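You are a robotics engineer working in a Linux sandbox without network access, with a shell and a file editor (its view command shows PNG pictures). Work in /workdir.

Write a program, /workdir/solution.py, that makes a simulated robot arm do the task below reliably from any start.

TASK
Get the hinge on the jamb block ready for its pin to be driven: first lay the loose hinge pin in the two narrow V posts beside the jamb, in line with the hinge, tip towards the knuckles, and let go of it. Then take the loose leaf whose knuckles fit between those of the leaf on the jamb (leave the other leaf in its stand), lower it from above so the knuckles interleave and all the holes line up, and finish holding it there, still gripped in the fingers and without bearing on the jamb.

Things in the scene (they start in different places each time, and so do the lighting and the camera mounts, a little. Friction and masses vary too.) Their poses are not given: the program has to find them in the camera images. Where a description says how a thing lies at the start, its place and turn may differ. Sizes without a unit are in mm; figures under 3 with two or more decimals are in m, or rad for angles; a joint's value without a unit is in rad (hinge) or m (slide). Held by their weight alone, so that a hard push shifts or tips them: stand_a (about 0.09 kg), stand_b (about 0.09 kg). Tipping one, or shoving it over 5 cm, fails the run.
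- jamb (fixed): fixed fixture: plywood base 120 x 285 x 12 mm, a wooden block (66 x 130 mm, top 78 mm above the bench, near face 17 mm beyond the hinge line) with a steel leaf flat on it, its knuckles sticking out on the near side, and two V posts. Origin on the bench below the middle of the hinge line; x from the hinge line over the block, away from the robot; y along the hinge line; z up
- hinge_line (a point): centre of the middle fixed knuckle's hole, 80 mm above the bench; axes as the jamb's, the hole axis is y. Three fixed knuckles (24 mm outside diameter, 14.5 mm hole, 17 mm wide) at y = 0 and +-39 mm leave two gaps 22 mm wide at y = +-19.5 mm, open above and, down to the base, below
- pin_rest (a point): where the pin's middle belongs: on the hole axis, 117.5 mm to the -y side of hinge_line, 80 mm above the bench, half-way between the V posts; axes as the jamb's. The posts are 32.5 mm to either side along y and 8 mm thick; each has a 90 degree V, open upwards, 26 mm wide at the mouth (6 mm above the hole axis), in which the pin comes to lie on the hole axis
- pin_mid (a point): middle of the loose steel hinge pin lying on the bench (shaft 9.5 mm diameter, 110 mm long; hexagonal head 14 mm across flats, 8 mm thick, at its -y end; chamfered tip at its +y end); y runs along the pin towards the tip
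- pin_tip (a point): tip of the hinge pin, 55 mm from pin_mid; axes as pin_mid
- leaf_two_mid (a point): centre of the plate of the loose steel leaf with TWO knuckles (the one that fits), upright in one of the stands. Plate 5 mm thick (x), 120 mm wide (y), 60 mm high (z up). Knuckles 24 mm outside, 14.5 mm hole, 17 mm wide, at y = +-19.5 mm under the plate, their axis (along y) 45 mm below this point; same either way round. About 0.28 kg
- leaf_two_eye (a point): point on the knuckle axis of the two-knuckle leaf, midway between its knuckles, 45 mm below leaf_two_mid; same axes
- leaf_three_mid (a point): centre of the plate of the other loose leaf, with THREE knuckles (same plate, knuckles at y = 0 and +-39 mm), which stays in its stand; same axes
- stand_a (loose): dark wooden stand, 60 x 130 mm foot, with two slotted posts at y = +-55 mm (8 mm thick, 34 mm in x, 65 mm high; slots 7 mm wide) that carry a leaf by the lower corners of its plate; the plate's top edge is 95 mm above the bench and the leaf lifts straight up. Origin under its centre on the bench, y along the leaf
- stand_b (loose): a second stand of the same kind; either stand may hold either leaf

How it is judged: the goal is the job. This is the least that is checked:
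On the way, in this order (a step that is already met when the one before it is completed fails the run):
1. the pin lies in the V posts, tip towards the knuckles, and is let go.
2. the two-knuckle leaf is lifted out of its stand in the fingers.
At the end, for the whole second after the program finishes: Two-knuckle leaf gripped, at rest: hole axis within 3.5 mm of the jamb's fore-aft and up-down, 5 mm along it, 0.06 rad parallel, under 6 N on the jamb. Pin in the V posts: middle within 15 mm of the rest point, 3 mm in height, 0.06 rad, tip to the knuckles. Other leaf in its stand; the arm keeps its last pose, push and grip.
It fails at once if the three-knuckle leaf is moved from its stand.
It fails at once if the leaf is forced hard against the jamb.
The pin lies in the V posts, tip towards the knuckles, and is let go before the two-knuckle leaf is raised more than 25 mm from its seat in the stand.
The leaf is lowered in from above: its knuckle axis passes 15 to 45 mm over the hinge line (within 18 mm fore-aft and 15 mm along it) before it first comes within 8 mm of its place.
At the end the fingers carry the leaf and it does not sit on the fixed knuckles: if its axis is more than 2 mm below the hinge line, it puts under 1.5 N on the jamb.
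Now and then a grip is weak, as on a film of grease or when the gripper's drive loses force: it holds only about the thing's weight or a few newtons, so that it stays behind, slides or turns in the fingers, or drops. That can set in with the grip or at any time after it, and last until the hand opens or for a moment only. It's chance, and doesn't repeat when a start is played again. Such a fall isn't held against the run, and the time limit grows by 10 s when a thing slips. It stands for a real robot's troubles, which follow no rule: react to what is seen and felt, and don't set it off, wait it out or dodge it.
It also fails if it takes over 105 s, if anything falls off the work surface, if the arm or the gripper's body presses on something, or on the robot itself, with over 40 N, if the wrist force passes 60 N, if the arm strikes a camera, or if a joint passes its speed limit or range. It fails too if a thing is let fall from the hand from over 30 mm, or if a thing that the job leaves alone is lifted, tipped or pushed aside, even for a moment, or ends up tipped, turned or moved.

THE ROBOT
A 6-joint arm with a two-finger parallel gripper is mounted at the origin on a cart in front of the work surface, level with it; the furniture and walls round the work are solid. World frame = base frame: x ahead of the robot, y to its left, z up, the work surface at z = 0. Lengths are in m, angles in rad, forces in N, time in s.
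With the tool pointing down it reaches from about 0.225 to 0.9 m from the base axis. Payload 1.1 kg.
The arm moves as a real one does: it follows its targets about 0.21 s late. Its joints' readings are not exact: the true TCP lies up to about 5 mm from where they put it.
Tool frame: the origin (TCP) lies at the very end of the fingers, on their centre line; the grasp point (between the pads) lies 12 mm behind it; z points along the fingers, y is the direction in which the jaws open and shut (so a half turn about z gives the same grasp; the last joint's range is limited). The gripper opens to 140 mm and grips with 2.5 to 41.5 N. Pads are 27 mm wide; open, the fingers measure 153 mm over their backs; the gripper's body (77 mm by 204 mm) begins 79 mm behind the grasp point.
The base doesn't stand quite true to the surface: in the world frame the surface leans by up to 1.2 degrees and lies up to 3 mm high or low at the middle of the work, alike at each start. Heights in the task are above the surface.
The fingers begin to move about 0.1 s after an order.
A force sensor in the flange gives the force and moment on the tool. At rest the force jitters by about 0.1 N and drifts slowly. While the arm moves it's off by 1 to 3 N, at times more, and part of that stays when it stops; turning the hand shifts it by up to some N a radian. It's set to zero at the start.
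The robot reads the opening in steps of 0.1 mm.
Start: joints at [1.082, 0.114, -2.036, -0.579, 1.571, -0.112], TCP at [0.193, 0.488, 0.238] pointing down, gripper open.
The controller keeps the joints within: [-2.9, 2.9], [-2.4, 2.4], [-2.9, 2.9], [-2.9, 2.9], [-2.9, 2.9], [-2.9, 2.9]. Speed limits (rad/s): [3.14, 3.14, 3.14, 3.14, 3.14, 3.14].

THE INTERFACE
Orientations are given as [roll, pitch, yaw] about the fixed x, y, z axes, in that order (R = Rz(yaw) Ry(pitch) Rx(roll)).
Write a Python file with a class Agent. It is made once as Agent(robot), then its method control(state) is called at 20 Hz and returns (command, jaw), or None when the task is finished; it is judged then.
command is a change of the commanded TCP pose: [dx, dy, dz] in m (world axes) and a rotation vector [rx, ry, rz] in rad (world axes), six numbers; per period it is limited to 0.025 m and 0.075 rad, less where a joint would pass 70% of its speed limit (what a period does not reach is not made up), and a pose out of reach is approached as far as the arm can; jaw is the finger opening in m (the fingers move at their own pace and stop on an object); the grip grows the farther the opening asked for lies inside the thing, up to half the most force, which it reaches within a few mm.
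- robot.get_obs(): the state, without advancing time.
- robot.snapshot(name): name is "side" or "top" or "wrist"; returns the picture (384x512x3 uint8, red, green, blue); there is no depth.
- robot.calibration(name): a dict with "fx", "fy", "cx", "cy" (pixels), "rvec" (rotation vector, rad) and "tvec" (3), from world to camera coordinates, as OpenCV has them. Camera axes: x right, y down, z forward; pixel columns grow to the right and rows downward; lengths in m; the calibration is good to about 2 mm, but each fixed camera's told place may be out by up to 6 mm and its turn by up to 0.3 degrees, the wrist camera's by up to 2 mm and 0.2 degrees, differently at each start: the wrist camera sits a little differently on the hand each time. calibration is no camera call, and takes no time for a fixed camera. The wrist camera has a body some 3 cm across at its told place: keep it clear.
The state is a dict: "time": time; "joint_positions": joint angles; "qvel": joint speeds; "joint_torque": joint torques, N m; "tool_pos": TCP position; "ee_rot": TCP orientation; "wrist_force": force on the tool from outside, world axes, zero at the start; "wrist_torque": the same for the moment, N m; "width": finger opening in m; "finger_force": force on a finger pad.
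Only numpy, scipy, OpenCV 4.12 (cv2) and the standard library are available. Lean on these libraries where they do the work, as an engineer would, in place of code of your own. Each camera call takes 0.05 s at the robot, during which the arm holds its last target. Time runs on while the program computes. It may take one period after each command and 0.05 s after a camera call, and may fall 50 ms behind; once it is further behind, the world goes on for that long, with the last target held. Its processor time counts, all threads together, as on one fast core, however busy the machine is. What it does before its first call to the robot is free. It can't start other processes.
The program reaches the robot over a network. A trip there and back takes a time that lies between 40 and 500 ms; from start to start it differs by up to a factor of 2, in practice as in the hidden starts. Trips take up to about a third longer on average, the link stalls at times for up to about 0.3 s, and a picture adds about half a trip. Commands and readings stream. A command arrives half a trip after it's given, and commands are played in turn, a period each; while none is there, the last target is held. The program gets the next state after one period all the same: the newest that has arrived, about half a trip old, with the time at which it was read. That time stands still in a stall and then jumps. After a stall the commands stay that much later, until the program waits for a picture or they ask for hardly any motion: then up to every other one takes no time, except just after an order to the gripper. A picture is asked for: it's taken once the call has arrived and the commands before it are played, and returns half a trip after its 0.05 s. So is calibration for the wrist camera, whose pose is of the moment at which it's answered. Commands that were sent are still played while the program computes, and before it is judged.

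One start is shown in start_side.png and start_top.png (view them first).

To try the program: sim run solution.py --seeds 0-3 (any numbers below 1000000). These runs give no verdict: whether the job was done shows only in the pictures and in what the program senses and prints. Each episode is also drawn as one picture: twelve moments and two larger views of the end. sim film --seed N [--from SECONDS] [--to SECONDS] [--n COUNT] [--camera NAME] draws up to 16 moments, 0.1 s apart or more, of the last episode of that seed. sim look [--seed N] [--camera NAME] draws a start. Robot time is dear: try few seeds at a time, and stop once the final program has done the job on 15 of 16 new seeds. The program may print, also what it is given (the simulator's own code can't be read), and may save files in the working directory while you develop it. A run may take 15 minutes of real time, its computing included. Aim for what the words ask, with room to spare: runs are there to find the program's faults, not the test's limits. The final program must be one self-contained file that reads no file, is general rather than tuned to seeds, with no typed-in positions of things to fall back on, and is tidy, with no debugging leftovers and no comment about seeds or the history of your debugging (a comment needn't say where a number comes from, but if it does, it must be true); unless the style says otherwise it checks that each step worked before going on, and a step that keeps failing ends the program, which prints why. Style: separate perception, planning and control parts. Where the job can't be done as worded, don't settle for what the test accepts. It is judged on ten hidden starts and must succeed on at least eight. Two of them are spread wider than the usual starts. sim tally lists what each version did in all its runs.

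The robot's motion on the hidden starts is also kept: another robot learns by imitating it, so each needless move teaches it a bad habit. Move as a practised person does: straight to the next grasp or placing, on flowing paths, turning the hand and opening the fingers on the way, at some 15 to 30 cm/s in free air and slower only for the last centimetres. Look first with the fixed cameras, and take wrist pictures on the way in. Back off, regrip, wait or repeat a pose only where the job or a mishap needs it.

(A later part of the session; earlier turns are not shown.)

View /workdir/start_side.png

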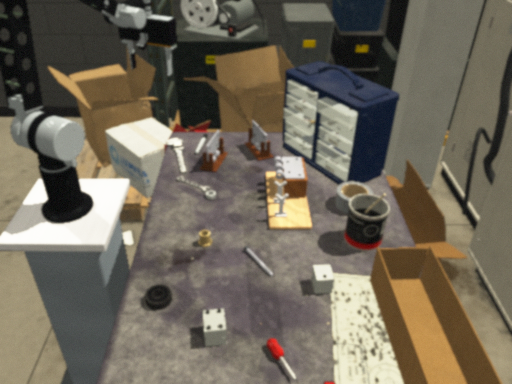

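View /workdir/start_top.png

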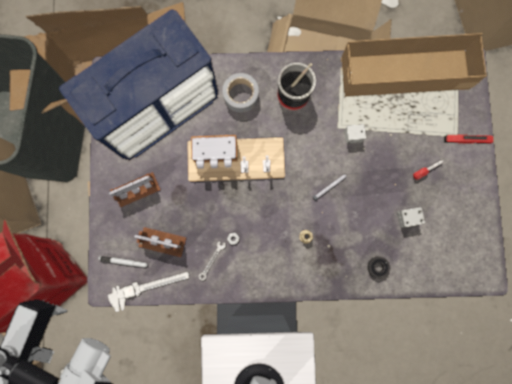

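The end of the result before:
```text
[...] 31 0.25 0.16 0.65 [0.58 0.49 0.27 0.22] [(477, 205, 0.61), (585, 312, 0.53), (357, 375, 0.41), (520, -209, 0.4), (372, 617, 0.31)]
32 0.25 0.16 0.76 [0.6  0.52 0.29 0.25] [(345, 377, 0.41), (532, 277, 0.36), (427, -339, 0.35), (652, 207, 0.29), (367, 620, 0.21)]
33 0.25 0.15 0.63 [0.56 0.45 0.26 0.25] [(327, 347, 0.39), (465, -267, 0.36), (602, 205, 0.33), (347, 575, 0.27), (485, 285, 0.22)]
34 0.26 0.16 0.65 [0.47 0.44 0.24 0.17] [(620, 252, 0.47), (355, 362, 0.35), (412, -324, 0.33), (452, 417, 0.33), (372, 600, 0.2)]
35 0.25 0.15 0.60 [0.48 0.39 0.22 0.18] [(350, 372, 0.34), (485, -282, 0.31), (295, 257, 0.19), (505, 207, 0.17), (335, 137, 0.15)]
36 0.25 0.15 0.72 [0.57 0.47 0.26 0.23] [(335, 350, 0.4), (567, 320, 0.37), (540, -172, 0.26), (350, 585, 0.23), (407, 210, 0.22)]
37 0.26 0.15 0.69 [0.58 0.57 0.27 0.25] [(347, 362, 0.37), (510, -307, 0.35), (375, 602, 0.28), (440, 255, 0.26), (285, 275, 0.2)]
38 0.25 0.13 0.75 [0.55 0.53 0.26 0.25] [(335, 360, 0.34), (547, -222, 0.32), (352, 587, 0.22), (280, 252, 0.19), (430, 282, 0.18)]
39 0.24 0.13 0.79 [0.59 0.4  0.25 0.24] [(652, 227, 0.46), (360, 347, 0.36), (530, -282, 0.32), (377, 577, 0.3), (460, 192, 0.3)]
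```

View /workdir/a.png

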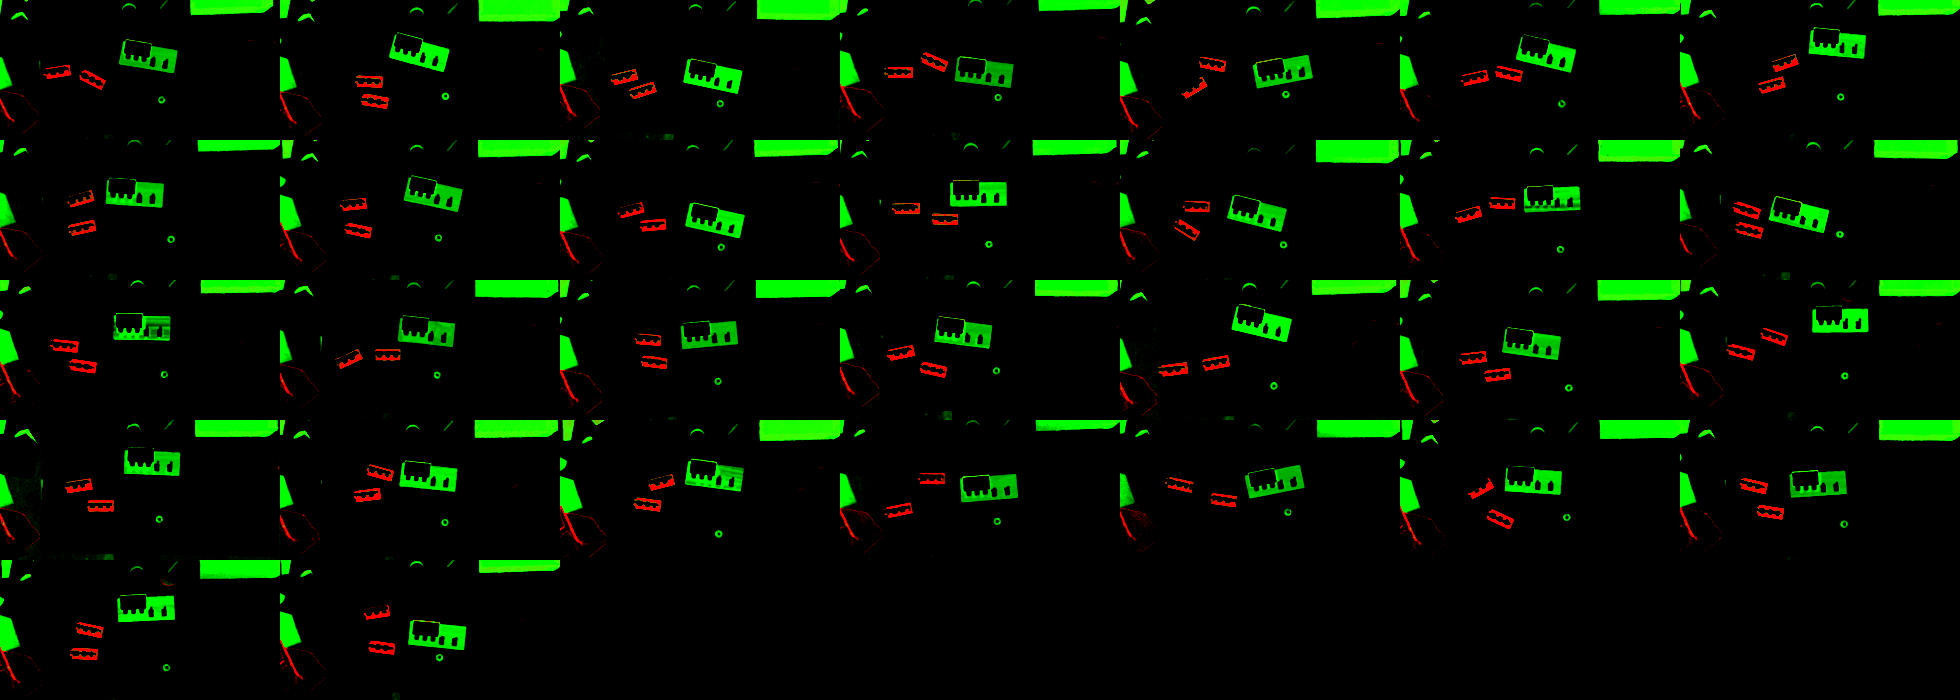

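```bash
cd /workdir; cat > t2.py <<'E'
from dev import *
from topdet import *
import glob
g=pickle.load(open(sorted(glob.glob('data/g_*.pkl'))[2],'rb'));cal=g['top_cal'];ims=[];ms=[]
for s in range(10,40):
    im=cv2.imread(f'looks/top_{s}.png')[...,::-1].copy();v=View(im,cal,campose(cal))
    bars=find_bars(v,5)
    sel=[p for p,q in bars if p[1,3]<0][:1]
    if s%8==0: sel+=[p for p,q in bars if abs(p[0,3]-.35)<.03 and p[1,3]>.3]
    for p in sel:
        yy,xx=np.meshgrid(np.arange(-90,90,.4),np.arange(-25,25,.4))
        o=sample(im,v.project(apply(p,np.dstack([xx,yy,0*xx])*MM)),cv2.INTER_CUBIC)[...,::-1].copy()
        cv2.putText(o,'%d %.0f'%(s,np.degrees(np.arctan2(p[1,1],p[0,1]))),(2,14),0,.5,(0,255,255));ms.append(o)
tile(ms,W=1800)
E
python3 t2.py
```

View /workdir/a.png

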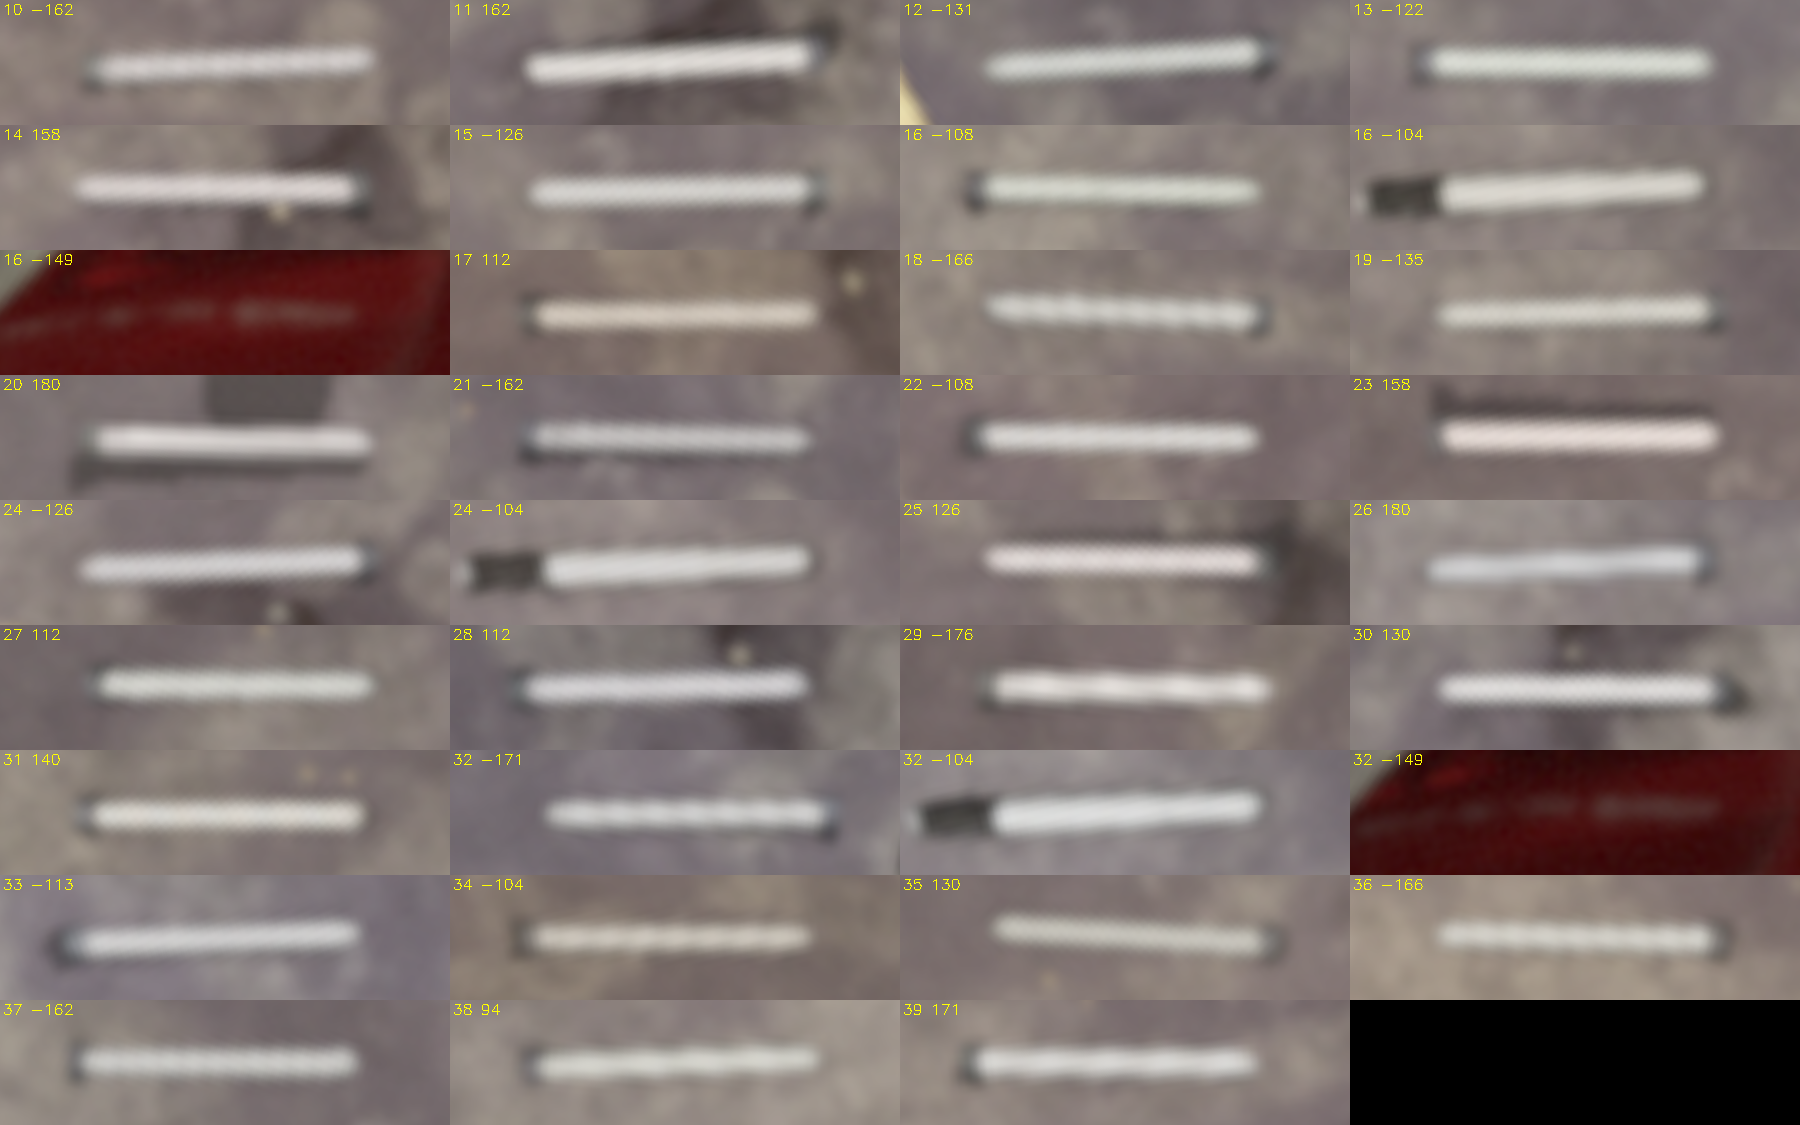

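```bash
cd /workdir; mkdir -p src; cat > src/0_head.py <<'E'
"""Lay the hinge pin in its V posts, then hold the two-knuckle leaf in line with the hinge on the jamb.

Perception   The overhead camera finds the things; the wrist camera measures each one on the way in, by
             fitting the edges of a model to the picture.
Planning     Grasps, placings and the smooth paths between them.
Control      Streams a path to the arm, watches grip and wrist force, and runs the job step by step.

Poses are 4x4 matrices. Lengths are in m, except in the models, which are drawn in mm.
"""
import itertools
from dataclasses import dataclass

import cv2
import numpy as np
from numpy.linalg import inv, norm
from scipy.spatial import ConvexHull
from scipy.spatial.transform import Rotation

MM = 1e-3
PERIOD = 0.05


class Mishap(Exception):
    """A step did not work; the message says why."""


# ======================================================================================================
# Geometry
# ======================================================================================================

def frame(position=(0, 0, 0), rotvec=(0, 0, 0)):
    pose = np.eye(4)
    pose[:3, :3] = cv2.Rodrigues(np.array(rotvec, float))[0]
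    pose[:3, 3] = position
    return pose


def twist(pose):
    """Position and rotation vector of a pose, as six numbers."""
    return np.r_[pose[:3, 3], Rotation.from_matrix(pose[:3, :3]).as_rotvec()]


def from_euler(position, angles):
    return frame(position, Rotation.from_euler("xyz", angles).as_rotvec())


def apply(pose, points):
    return np.asarray(points) @ pose[:3, :3].T + pose[:3, 3]


def raised(pose, height):
    return frame((0, 0, height)) @ pose


def span(half, step):
    """Values from -half to +half."""
    return np.arange(-round(half / step), round(half / step) + 1) * step


def grid(x=0, y=0, z=0, about_x=0, about_y=0, about_z=0):
    """Poses for all combinations of the given shifts and turns."""
    axes = np.meshgrid(x, y, z, about_x, about_y, about_z)
    values = np.stack(axes, axis=-1).reshape(-1, 6).astype(float)
    poses = np.tile(np.eye(4), (len(values), 1, 1))
    poses[:, :3, :3] = Rotation.from_rotvec(values[:, 3:]).as_matrix()
    poses[:, :3, 3] = values[:, :3]
    return poses


HALF_TURN = frame(rotvec=(0, 0, np.pi))


E
cat > src/1_models.py <<'E'
# ======================================================================================================
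# Models of the things and of the hand
# ======================================================================================================

# Rough looks of the materials against the bench: (log brightness, warmth = log red/blue).
BENCH, PLYWOOD, WOOD, STEEL = (0, 0), (0.7, 0.4), (-0.1, 0.8), (0.6, -0.05)
DARK_STEEL, BLACK, GREY = (-0.5, -0.05), (-1.5, 0), (0, -0.05)


class Model:
    """A rigid thing made of convex parts, each (corners, material), with points spread along its edges."""

    def __init__(self, parts, spacing=3 * MM):
        planes, looks, samples, self.part_starts = [], [], [], []
        for corners, material in parts:
            hull = ConvexHull(corners * MM)
            _, first, face = np.unique(hull.equations.round(6) + 0.0, axis=0, return_index=True, return_inverse=True)
            face = face.ravel() + len(planes)
            self.part_starts.append(len(planes))
            planes += list(hull.equations[first])
            looks += [material] * len(first)
            for i, corner in zip(*np.nonzero(face[:, None] < face[hull.neighbors])):
                a, b = hull.points[np.delete(hull.simplices[i], corner)]
                count = max(1, round(norm(b - a) / spacing))
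                step, faces = (b - a) / count, (face[i], face[hull.neighbors[i, corner]])
                samples += [(a + step * (k + 0.5), step, faces) for k in range(count)]
        self.planes, self.looks = np.array(planes), np.array(looks, float)
        self.points, self.steps, self.faces = map(np.array, zip(*samples))
        self.rounded = np.prod(self.planes[self.faces, :3], axis=1).sum(axis=1) > 0.85


@dataclass(frozen=True)
class Body:
    """A model at a pose."""
    model: Model
    pose: np.ndarray

    @property
    def position(self):
        return self.pose[:3, 3]

    def at(self, pose):
        return Body(self.model, pose)

    def cast(self, origin, rays):
        """How far along each ray the body is first met (inf on a miss), and how it looks there."""
        model, back = self.model, inv(self.pose)
        height = (model.planes @ np.r_[apply(back, origin), 1]).astype(np.float32)[:, None]
        slope = (model.planes[:, :3] @ back[:3, :3]).astype(np.float32) @ rays.T.astype(np.float32)
        with np.errstate(divide="ignore", invalid="ignore"):
            crossing = -height / slope
        entry = np.where(slope < 0, crossing, 0)
        near = np.maximum.reduceat(entry, model.part_starts)
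        far = np.minimum.reduceat(np.where(slope < 0, np.inf, crossing), model.part_starts)
        first = np.where((near < far) & (near > 0), near, np.inf).min(axis=0)
        face = (entry == first).argmax(axis=0)
        upward = np.clip(model.planes[face, :3] @ self.pose[2, :3], 0, 1)
        return first, model.looks[face] + np.outer(upward - 1, (0.5, 0))

    def gap(self, other):
        """About how far the other body's edges are from this body; negative where they enter it."""
        heights = apply(inv(self.pose) @ other.pose, other.model.points) @ self.model.planes[:, :3].T
        return np.maximum.reduceat(heights + self.model.planes[:, 3], self.model.part_starts, axis=1).min()


def box(x, y, z):
    return np.array(list(itertools.product(x, y, z)), float)


def prism(profile, y):
    """Corners of an (x, z) profile drawn out along y."""
    return np.array([(x, end, z) for x, z in profile for end in y], float)


def circle(radius, centre=(0, 0), sides=20):
    turn = np.linspace(0, 2 * np.pi, sides, endpoint=False)
    return np.c_[np.cos(turn), np.sin(turn)] * radius + centre


def leaf_parts(knuckles):
    """An upright leaf with its screw holes; the origin is the middle of the plate."""
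    parts = [(box((-2.5, 2.5), (-60, 60), (-30, 30)), STEEL)]
    for y in knuckles:
        ends = (y - 8.5, y + 8.5)
        parts += [(prism(circle(12, (0, -45)), ends), STEEL), (box((-2.5, 2.5), ends, (-35, -29)), STEEL)]
    for hole in ((-30, -15), (30, -15), (-45, 15), (45, 15)):
        parts.append((prism(circle(3.9, hole, 12), (-2.7, 2.7))[:, (1, 0, 2)], BLACK))
    return parts


def jamb_parts():
    parts = [(box((-34, 86), (-202.5, 82.5), (0, 12)), PLYWOOD), (box((17, 83), (-65, 65), (12, 78)), WOOD)]
    parts += [(corners[:, ::-1] + (45, 0, 80), material) for corners, material in leaf_parts((-39, 0, 39))]
    apex = 73.3
    for y in (-150, -85):
        ends = (y - 4, y + 4)
        parts += [(box((-16, 16), (y - 9, y + 9), (12, 17)), STEEL), (box((-6.5, 6.5), ends, (12, apex - 2)), STEEL)]
        for side in (1, -1):
            arm = np.array([(0, 0), (14, 14), (17.2, 10.8), (3.2, -3.2)]) * (side, 1) + (0, apex)
            parts.append((prism(arm, ends), STEEL))
    return parts


def stand_parts():
    post = (((-17, -3.5), (6, 65)), ((3.5, 17), (6, 65)), ((-4, 4), (6, 35)))
    return [(box((-30, 30), (-65, 65), (0, 6)), WOOD)] + [
        (box(x, y, z), WOOD) for y in ((-59, -51), (51, 59)) for x, z in post]


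def pin_parts():
    shaft = np.r_[prism(circle(4.75, sides=16), (-55, 50)), prism(circle(2.4, sides=16), (55,))]
    return [(shaft, STEEL), (prism(circle(7.6, sides=12), (-63, -55)), DARK_STEEL)]


def pads_model(opening):
    half = opening / MM / 2
    return Model([(box((-12, 12), (side * half, side * (half + 2.6)), (-57, -3)), BLACK) for side in (1, -1)])


def fingers_model(opening):
    """The fingers without their pads, and the gripper's body, in the tool frame."""
    parts = [(box((-38.5, 38.5), (-102, 102), (-150, -120)), BLACK), (box((-38.5, 27), (-102, 102), (-120, -91)), BLACK)]
    for side in (1, -1):
        inner, tip, root, slide = side * (opening / MM / 2 + np.array([2.6, 6.5, 15, 46]))
        parts += [(np.r_[box((-13, 13), (inner, tip), (0,)), box((-16, 16), (inner, root), (-88,))], GREY),
                  (box((-17, 17), (inner, slide), (-95, -84)), GREY)]
    return Model(parts, 8 * MM)


JAMB, STAND, PIN = Model(jamb_parts()), Model(stand_parts()), Model(pin_parts(), 1.5 * MM)
LEAF_TWO, LEAF_THREE = Model(leaf_parts((-19.5, 19.5)), 2 * MM), Model(leaf_parts((-39, 0, 39)), 2 * MM)

HINGE_LINE = frame((0, 0, 80 * MM))             # in the jamb's frame
PIN_REST = frame((0, -117.5 * MM, 80 * MM))     # in the jamb's frame
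LEAF_SEAT = frame((0, 0, 65 * MM))              # in the stand's frame
LEAF_EYE = frame((0, 0, -45 * MM))              # in the leaf's frame
PIN_ON_BENCH = frame((0, 0, 6 * MM), (-0.022, 0, 0))    # the head props up one end
PIN_THICKNESS, PLATE_THICKNESS = 9.5 * MM, 5 * MM


E
cat > src/2_fit.py <<'E'
# ======================================================================================================
# Perception: fitting a model to a picture
# ======================================================================================================

CUE_WEIGHTS = np.array([0.45, 1.0])     # shadows change brightness but hardly warmth


class View:
    """A picture and the camera that took it."""

    def __init__(self, picture, lens, pose):
        self.focal, self.centre = np.array([lens["fx"], lens["fy"]]), np.array([lens["cx"], lens["cy"]])
        self.size, self.pose = np.array(picture.shape[1::-1]), pose
        self.rgb = cv2.GaussianBlur(picture.astype(np.float32), (0, 0), 0.6)
        red, green, blue = cv2.split(cv2.log(self.rgb + 12))
        self.looks = cv2.merge([(red + green + blue) / 3, red - blue])

    @property
    def origin(self):
        return self.pose[:3, 3]

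    def project(self, points):
        local = (points - self.origin) @ self.pose[:3, :3]
        return local[..., :2] / local[..., 2:] * self.focal + self.centre

    def trace(self, pixels, bodies):
        """Depth and expected looks at the pixels."""
        rays = np.c_[(pixels - self.centre) / self.focal, np.ones(len(pixels))] @ self.pose[:3, :3].T
        depth, looks = np.full(len(pixels), np.inf), np.full((len(pixels), 2), BENCH, float)
        for body in bodies:
            distance, seen = body.cast(self.origin, rays)
            nearer = distance < depth
            depth[nearer], looks[nearer] = distance[nearer], seen[nearer]
        return depth, looks

    def mean_looks(self, pose, x, y):
        """Mean looks over a patch (x and y ranges in mm) of the pose's xy plane."""
        points = np.dstack(np.meshgrid(np.linspace(*x, 7), np.linspace(*y, 7), 0)) * MM
        return sample(self.looks, self.project(apply(pose, points))).mean(axis=(0, 1))


def sample(image, pixels, how=cv2.INTER_LINEAR):
    """Image values at a 2-D array of pixel positions."""
    return cv2.remap(image, pixels.astype(np.float32), None, how, borderMode=cv2.BORDER_REPLICATE)


@dataclass
class Outline:
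    """The edge points of a body that a view should show."""
    points: np.ndarray      # in the body's frame
    normals: np.ndarray     # across the edge in the picture, pointing off the body
    cue: np.ndarray         # scaled so that the expected change of looks along the normal gives 1
    length: np.ndarray      # pixels of edge that the point stands for
    rounded: np.ndarray     # whether it lies on the horizon of a round part


def outline(view, body, others):
    model, bodies, turn = body.model, [body, *others], body.pose[:3, :3].T
    facing = (model.planes @ np.r_[apply(inv(body.pose), view.origin), 1] > 0)[model.faces]
    index = np.flatnonzero((facing[:, 0] != facing[:, 1]) | (facing[:, 0] & ~model.rounded))
    world = apply(body.pose, model.points[index])
    pixels, depth = view.project(world), (world - view.origin) @ view.pose[:3, 2]
    visible = (depth > 0.02) & np.all((pixels > 4) & (pixels < view.size - 5), axis=1)
    visible[visible] = view.trace(pixels[visible], bodies)[0] > depth[visible] - 0.4 * MM
    index, world, pixels = index[visible], world[visible], pixels[visible]

    along = view.project(world + model.steps[index] @ turn) - pixels
    length = norm(along, axis=1) + 1e-9
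    normals = along[:, ::-1] * (1, -1) / length[:, None]
    outward = view.project(world + model.planes[model.faces[index], :3].sum(axis=1) @ turn * MM) - pixels
    normals[(outward * normals).sum(axis=1) < 0] *= -1

    outside, inside = np.split(view.trace(np.r_[pixels + 1.5 * normals, pixels - 1.5 * normals], bodies)[1], 2)
    change = (outside - inside) * CUE_WEIGHTS
    contrast = norm(change, axis=1)
    keep = (contrast > 0.14) & (length > 0.3)
    cue = change[keep] * CUE_WEIGHTS / contrast[keep, None] ** 2
    return Outline(model.points[index[keep]], normals[keep], cue, length[keep], model.rounded[index[keep]])


def find_edges(view, edges, pixels, reach):
    """Offset along each normal to the edge in the picture that best fits the cue, and how well it fits."""
    steps = np.arange(-reach - 2, reach + 2.1, 0.5)
    line = pixels[:, None] + steps[:, None] * edges.normals[:, None]
    rgb, looks, steps = sample(view.rgb, line, cv2.INTER_CUBIC), sample(view.looks, line), steps[4:-4]
    slope = norm(rgb[:, 2:] - rgb[:, :-2], axis=2)
    before, here, after = slope[:, 2:-4], slope[:, 3:-3], slope[:, 4:-2]
    match = np.einsum("nsk,nk->ns", looks[:, 7:-1] - looks[:, 1:-7], edges.cue)
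    match = np.minimum(match / 0.8, 1) * ((here >= before) & (here > after))
    best = np.arange(len(pixels)), np.argmax(match * np.exp(-0.5 * (steps / reach) ** 2), axis=1)
    bend = np.minimum(before[best] - 2 * here[best] + after[best], -1e-6)
    offset = steps[best[1]] + np.clip(0.25 * (before[best] - after[best]) / bend, -0.5, 0.5)
    return offset, np.where(match[best] > 0.2, match[best], 0)


def search(view, body, others, moves):
    """The body after that one of the moves (in its own frame) which best lays its outline on the picture."""
    edges = outline(view, body, others)
    if not len(edges.points):
        return body
    some, poses = slice(None, None, max(1, len(edges.points) // 150)), body.pose @ moves
    pixels = view.project(edges.points[some] @ poses[:, :3, :3].transpose(0, 2, 1) + poses[:, None, :3, 3])
    across = 2 * edges.normals[some]
    change = sample(view.looks, pixels + across) - sample(view.looks, pixels - across)
    score = np.clip(np.einsum("mnk,nk->mn", change, edges.cue[some]), -0.3, 0.7) @ edges.length[some]
    return body.at(poses[np.argmax(score)])


def refine(view, body, others, prior, spread, reaches=(4, 2.5, 1.5)):
    """Fit the body's pose to the picture's edges, within about `spread` (six numbers) of the pose `prior`.

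    Shading moves the edges of round parts inwards, so a seventh unknown lets those edges shift together.
    Returns the fitted body and its support: the share of its outline that the picture bears out."""
    sigma, nudge = np.r_[spread, 1.0], 1e-5
    for reach in reaches:
        edges = outline(view, body, others)
        if len(edges.points) < 8:
            return body, 0.0
        pixels = view.project(apply(body.pose, edges.points))
        offset, match = find_edges(view, edges, pixels, reach)
        nudged = [view.project(apply(body.pose @ frame(*np.split(axis, 2)), edges.points)) for axis in np.eye(6) * nudge]
        jacobian = np.c_[((nudged - pixels) * edges.normals).sum(axis=2).T / nudge, edges.rounded] * sigma
        drift, step = np.r_[twist(inv(prior) @ body.pose), 0] / sigma, np.zeros(7)
        for _ in range(6):
            weight = np.sqrt(match * edges.length) / np.hypot(1, 3 * (jacobian @ step - offset) / reach)
            step = np.linalg.lstsq(np.r_[jacobian * weight[:, None], np.eye(7)], np.r_[offset * weight, -drift])[0]
        body = body.at(body.pose @ frame(*np.split((step * sigma)[:6], 2)))
    return body, np.average((match > 0) & (abs(jacobian @ step - offset) < 1), weights=edges.length)


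def material_mismatch(view, body, others):
    """How far the warmth in the picture is from what the bodies should show, around the body's knuckles."""
    points = np.dstack(np.meshgrid(span(10 * MM, 2 * MM), span(48 * MM, 2 * MM), LEAF_EYE[2, 3]))
    pixels = view.project(apply(body.pose, points))
    expected = view.trace(pixels.reshape(-1, 2), [body, *others])[1][:, 1]
    seen = sample(view.looks, pixels)[..., 1].ravel()
    return 1 - np.corrcoef(expected + 1e-9 * seen, seen)[0, 1]


E
cat > src/3_top.py <<'E'
# ======================================================================================================
# Perception: finding the things with the overhead camera
# ======================================================================================================

FLAT_ON_BENCH = (0.01, 0.01, 0.001, 0.002, 0.002, 0.1)


class BenchMap:
    """The overhead picture redrawn on a level plane over the arm's reach; columns run along x, rows along y."""
    CORNER, SIZE = np.array([0.2, -0.7]), np.array([0.7, 1.4])

    def __init__(self, view, height, cell):
        self.cell, self.height = cell, height
        pixels = view.project(self.point(np.dstack(np.meshgrid(*map(np.arange, (self.SIZE / cell).round())))))
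        self.rgb, self.looks = sample(view.rgb, pixels), sample(view.looks, pixels)

    def point(self, cells):
        return np.insert(self.CORNER + np.asarray(cells) * self.cell, 2, self.height, axis=-1)

    def shifted(self, image, offset):
        shift = np.c_[np.eye(2), np.round(offset * MM / self.cell)]
        return cv2.warpAffine(image, shift, image.shape[::-1], flags=cv2.INTER_NEAREST, borderMode=cv2.BORDER_REPLICATE)

    def match(self, mask, patches, yaw):
        """Correlation of a mask with a turned template of weighted rectangles (x range, y range in mm, weight)."""
        radius = max(np.hypot(max(np.abs(x)), max(np.abs(y))) for x, y, _ in patches)
        local = np.dstack(np.meshgrid(*[span(radius, self.cell / MM)] * 2)) @ frame(rotvec=(0, 0, yaw))[:2, :2]
        template = np.zeros(local.shape[:2], np.float32)
        for x, y, weight in patches:
            template[cv2.inRange(local, (x[0], y[0]), (x[1], y[1])) > 0] = weight
        return cv2.filter2D(mask, -1, template / template[template > 0].sum())

    def peaks(self, score_at, yaws, count, apart):
        """The poses on the bench, with their scores, at which score_at(yaw) is highest."""
        scores = np.array([score_at(yaw) for yaw in yaws])
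        best, found = scores.max(axis=0), []
        for _ in range(count):
            _, score, _, (column, row) = cv2.minMaxLoc(best)
            x, y, _ = self.point((column, row))
            found.append((frame((x, y, 0), (0, 0, yaws[scores[:, row, column].argmax()])), score))
            cv2.circle(best, (column, row), int(apart / self.cell), -9, -1)
        return found


def ramp(values, low, high):
    return np.clip((values - low) / (high - low), 0, 1)


def wood_masks(chart):
    """Where the map shows plywood and where dark wood, judged against the bench's own colour."""
    red, green, blue = cv2.split(cv2.log(chart.rgb + 12))
    redness, yellowness = (tint - np.median(tint) for tint in (red - green, green - blue))
    return (ramp(yellowness, 0.06, 0.14) * ramp(redness, 0.25, 0.15),
            ramp(yellowness, 0.03, 0.12) * ramp(redness, 0.12, 0.25) * ramp(redness, 0.8, 0.6))


def settle_on_bench(view, body, others=()):
    """Fit a body that stands on the bench near where it is given."""
    body = search(view, body, others, grid(span(0.009, 0.003), span(0.009, 0.003), about_z=span(0.09, 0.03)))
    return refine(view, body, others, body.pose, FLAT_ON_BENCH, (2, 1.5))


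def find_jamb(view):
    chart = BenchMap(view, 10 * MM, 8 * MM)
    plywood = wood_masks(chart)[0]
    patches = [((-54, 106), (-222, 102), -1), ((-34, 86), (-202, 82), 1), ((-12, 95), (-72, 72), 0), ((25, 75), (-50, 50), -1)]
    (pose, score), = chart.peaks(lambda yaw: chart.match(plywood, patches, yaw), span(np.pi / 2, 0.07), 1, 0.1)
    if score < 0.35:
        raise Mishap("the jamb is not to be seen from above")
    return settle_on_bench(view, Body(JAMB, pose))[0]


def find_stands(view):
    """The two stands, first the one that more likely holds the two-knuckle leaf."""
    chart = BenchMap(view, 10 * MM, 5 * MM)
    dark_wood = wood_masks(chart)[1]
    patches = [((-48, 48), (-83, 83), -1), ((-33, 33), (-68, 68), 0), ((-30, 30), (-65, 65), 1)]
    found = chart.peaks(lambda yaw: chart.match(dark_wood, patches, yaw), span(np.pi / 2, 0.13), 2, 0.06)
    if found[-1][1] < 0.2:
        raise Mishap("the two stands are not to be seen from above")
    stands = []
    for pose, _ in found:
        stand = Body(STAND, pose)
        for _ in range(2):
            stand = settle_on_bench(view, stand, [Body(LEAF_TWO, stand.pose @ LEAF_SEAT)])[0]
        stands.append(stand)
    return sorted(stands, key=lambda stand: -two_knuckle_evidence(view, stand.pose @ LEAF_SEAT, [stand]))


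def two_knuckle_evidence(view, leaf_pose, others):
    """Positive if the leaf at this pose shows two knuckles, negative if three."""
    two, three = (material_mismatch(view, Body(model, leaf_pose), others) for model in (LEAF_TWO, LEAF_THREE))
    return three - two


def head_evidence(view, pose):
    """Positive if the dark, cool head is at the -y end of a pin at this pose, negative if at the +y end."""
    def darkness(end):
        head = view.mean_looks(end, (-5, 5), (-62, -57))
        beside = [view.mean_looks(end, x, (-66, -54)) for x in ((-16, -11), (11, 16))]
        around = np.median(beside + [view.mean_looks(end, (-6, 6), (-73, -68))], axis=0)
        return (around - head) @ (1, 4)
    return darkness(pose) - darkness(pose @ HALF_TURN)


def find_pin(view, fixtures):
    """The pin lying on the bench: a bright bar of the right length with nothing attached to its ends."""
    chart = BenchMap(view, PIN_ON_BENCH[2, 3], 2.5 * MM)
    light = cv2.GaussianBlur(chart.looks[..., 0] - 1.5 * np.maximum(chart.looks[..., 1] - np.median(chart.looks[..., 1]), 0), (0, 0), 0.7)

    def score_at(yaw):
        across, along = frame(rotvec=(0, 0, yaw))[:2, :2].T
        left, right = chart.shifted(light, 11 * across), chart.shifted(light, -11 * across)
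        ridge, groove = light - np.maximum(left, right), np.minimum(left, right) - light
        shaft = np.array([chart.shifted(ridge, distance * along) for distance in span(48, 12)])
        stub = np.maximum(np.maximum(ridge, groove), 0)
        return shaft.min(axis=0) + 0.3 * shaft.mean(axis=0) - np.maximum(*(chart.shifted(stub, end * along) for end in (73, -73)))

    for pose, score in chart.peaks(score_at, np.arange(0, np.pi, np.pi / 40), 8, 0.04):
        pin = Body(PIN, pose @ PIN_ON_BENCH)
        pixel = view.project(pin.position[None])
        on_fixture = view.trace(pixel, fixtures)[0][0] < (pin.position - view.origin) @ view.pose[:3, 2] - 0.02
        if score > 0.1 and not on_fixture:
            pin = settle_on_bench(view, pin)[0]
            if head_evidence(view, pin.pose) < 0:
                pin = pin.at(pin.pose @ inv(PIN_ON_BENCH) @ HALF_TURN @ PIN_ON_BENCH)
            return pin, score
    raise Mishap("the pin is not to be seen from above")


E
cat > dev2.py <<'E'
import glob
exec(''.join(open(f).read() for f in sorted(glob.glob('src/*.py'))))
import pickle,time
_s=open('dev.py').read();exec(_s[_s.index('np.set_print'):])
E
cat > t3.py <<'E'
exec(open('dev2.py').read())
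g=pickle.load(open(sorted(glob.glob('data/g_*.pkl'))[2],'rb'));cal=g['top_cal'];ims=[];ms=[]
for s in range(10,40):
    im=cv2.imread(f'looks/top_{s}.png')[...,::-1].copy();t=time.time();v=View(im,cal,campose(cal))
    J=find_jamb(v);t1=time.time();S=find_stands(v);t2=time.time();L=[Body(m,x.pose@LEAF_SEAT) for m,x in zip((LEAF_TWO,LEAF_THREE),S)];pin,q=find_pin(v,[J,*S,*L]);t3=time.time()
    print(s,'%.2f %.2f %.2f'%(t1-t,t2-t1,t3-t2),show(J.pose)[[0,1,5]],[round(two_knuckle_evidence(v,x.pose@LEAF_SEAT,[x]),2) for x in S],show(pin.pose)[[0,1,5]],round(q,2),round(head_evidence(v,pin.pose),2))
    o=cv2.resize(im[100:290,70:420,::-1],None,fx=1.9,fy=1.9,interpolation=cv2.INTER_CUBIC);P=lambda T,p:tuple(((v.project(apply(T,np.array(p)*MM))-(70,100)+.5)*1.9).astype(int))
    cv2.circle(o,P(pin.pose,(0,-70,0)),3,(0,0,255),-1);cv2.circle(o,P(J.pose,(0,0,80)),2,(0,0,255),-1)
    for l,c in zip(L,((0,255,0),(0,0,255))):
        for y in(-60,60): cv2.circle(o,P(l.pose,(0,y,30)),2,c,-1)
    ms.append(o)
tile(ms[:15]);tile(ms[15:],'b.png')
E
python3 t3.py
```

View /workdir/a.png

```text
10 0.12 0.13 0.20 [597.58  15.84  -9.79] [np.float64(0.83), np.float64(-1.06)] [362.58 620.17 122.65] 0.6 0.14
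11 0.10 0.13 0.17 [624.09  65.72 -15.61] [np.float64(0.88), np.float64(-0.91)] [353.16 606.05 119.97] 0.79 0.33
12 0.10 0.13 0.16 [503.59  -4.54 -12.23] [np.float64(0.88), np.float64(-0.95)] [411.91 622.69 -57.54] 0.77 2.51
13 0.10 0.13 0.16 [516.71  40.09  -7.22] [np.float64(1.01), np.float64(-0.85)] [381.9  587.09 121.99] 0.58 0.08
14 0.11 0.13 0.19 [503.91 -61.88  10.35] [np.float64(0.97), np.float64(-0.93)] [335.98 600.21 122.07] 0.73 0.5
15 0.11 0.13 0.16 [616.39  31.95 -14.06] [np.float64(0.93), np.float64(-0.93)] [380.03 666.42 -67.28] 0.47 -0.21
16 0.11 0.13 0.15 [657.77 -27.98  -5.45] [np.float64(1.1), np.float64(-0.99)] [376.88 588.83 121.  ] 0.82 0.48
17 0.10 0.13 0.18 [608.3   84.96  -4.07] [np.float64(0.89), np.float64(-1.12)] [376.8  606.45 122.28] 0.41 0.07
18 0.10 0.12 0.18 [614.24  -4.4  -12.6 ] [np.float64(0.75), np.float64(-0.92)] [364.02 580.95 121.19] 0.71 0.21
19 0.12 0.12 0.18 [483.87 -12.58 -12.9 ] [np.float64(0.95), np.float64(-0.99)] [367.15 664.48 113.21] 0.49 0.38
20 0.11 0.13 0.16 [600.42  61.99   0.53] [np.float64(0.88), np.float64(-0.76)] [366.57 620.24 122.59] 0.88 0.4
21 0.11 0.12 0.16 [521.07  75.48 -14.48] [np.float64(0.93), np.float64(-0.88)] [393.94 626.89 -58.17] 0.37 1.7
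22 0.11 0.13 0.16 [574.59  -6.26   2.21] [np.float64(0.85), np.float64(-0.98)] [368.82 594.4  120.19] 0.78 0.56
23 0.11 0.12 0.16 [512.51 166.92 -13.95] [np.float64(0.73), np.float64(-0.87)] [413.91 639.7  -58.21] 0.7 1.96
24 0.11 0.12 0.15 [634.34  48.17  -1.05] [np.float64(0.87), np.float64(-0.78)] [389.38 590.03 120.88] 0.82 0.49
25 0.11 0.13 0.16 [618.26  24.53  -6.14] [np.float64(1.02), np.float64(-1.01)] [390.88 625.54 120.39] 0.53 0.16
26 0.10 0.13 0.15 [593.72   8.08   4.91] [np.float64(0.85), np.float64(-0.98)] [364.95 598.31 120.8 ] 0.9 0.37
27 0.11 0.12 0.14 [614.12 141.23  -7.34] [np.float64(0.83), np.float64(-1.02)] [416.59 627.74 -57.66] 0.85 2.34
28 0.11 0.12 0.14 [667.1   52.41 -13.54] [np.float64(0.74), np.float64(-0.99)] [353.61 625.67 122.15] 0.92 0.57
29 0.10 0.12 0.14 [559.24 101.17  -8.08] [np.float64(0.9), np.float64(-0.95)] [358.77 596.83 120.49] 0.84 0.45
30 0.10 0.12 0.18 [670.81 -45.14   0.31] [np.float64(0.78), np.float64(-0.87)] [390.46 596.68 120.02] 0.83 0.26
31 0.11 0.13 0.19 [662.31  -3.77  -2.46] [np.float64(0.93), np.float64(-0.93)] [373.39 618.99 120.94] 0.83 0.45
32 0.11 0.14 0.17 [594.04  14.69  -6.08] [np.float64(0.98), np.float64(-1.02)] [366.49 617.12 121.06] 0.84 0.57
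33 0.11 0.13 0.16 [601.46 -11.18  -7.6 ] [np.float64(1.08), np.float64(-0.92)] [349.96 576.2  120.63] 1.01 0.57
34 0.11 0.13 0.18 [526.7   10.6    4.67] [np.float64(0.75), np.float64(-0.92)] [377.25 667.78 114.82] 0.42 0.43
35 0.12 0.15 0.18 [553.97 -23.43  11.02] [np.float64(0.82), np.float64(-0.74)] [ 481.21 -279.66 -142.66] 0.32 0.19
36 0.10 0.13 0.19 [572.16  91.8   -3.78] [np.float64(1.12), np.float64(-0.98)] [350.41 585.35 120.68] 0.72 0.2
37 0.11 0.13 0.18 [549.59  63.56   3.53] [np.float64(0.81), np.float64(-1.1)] [374.73 603.6  120.16] 0.68 0.52
38 0.11 0.13 0.17 [626.61  26.52   2.35] [np.float64(0.84), np.float64(-0.92)] [348.59 584.12 119.96] 0.63 0.81
39 0.11 0.12 0.17 [501.19 -26.18  -6.09] [np.float64(0.91), np.float64(-1.08)] [378.59 578.57 121.95] 0.77 0.43
```

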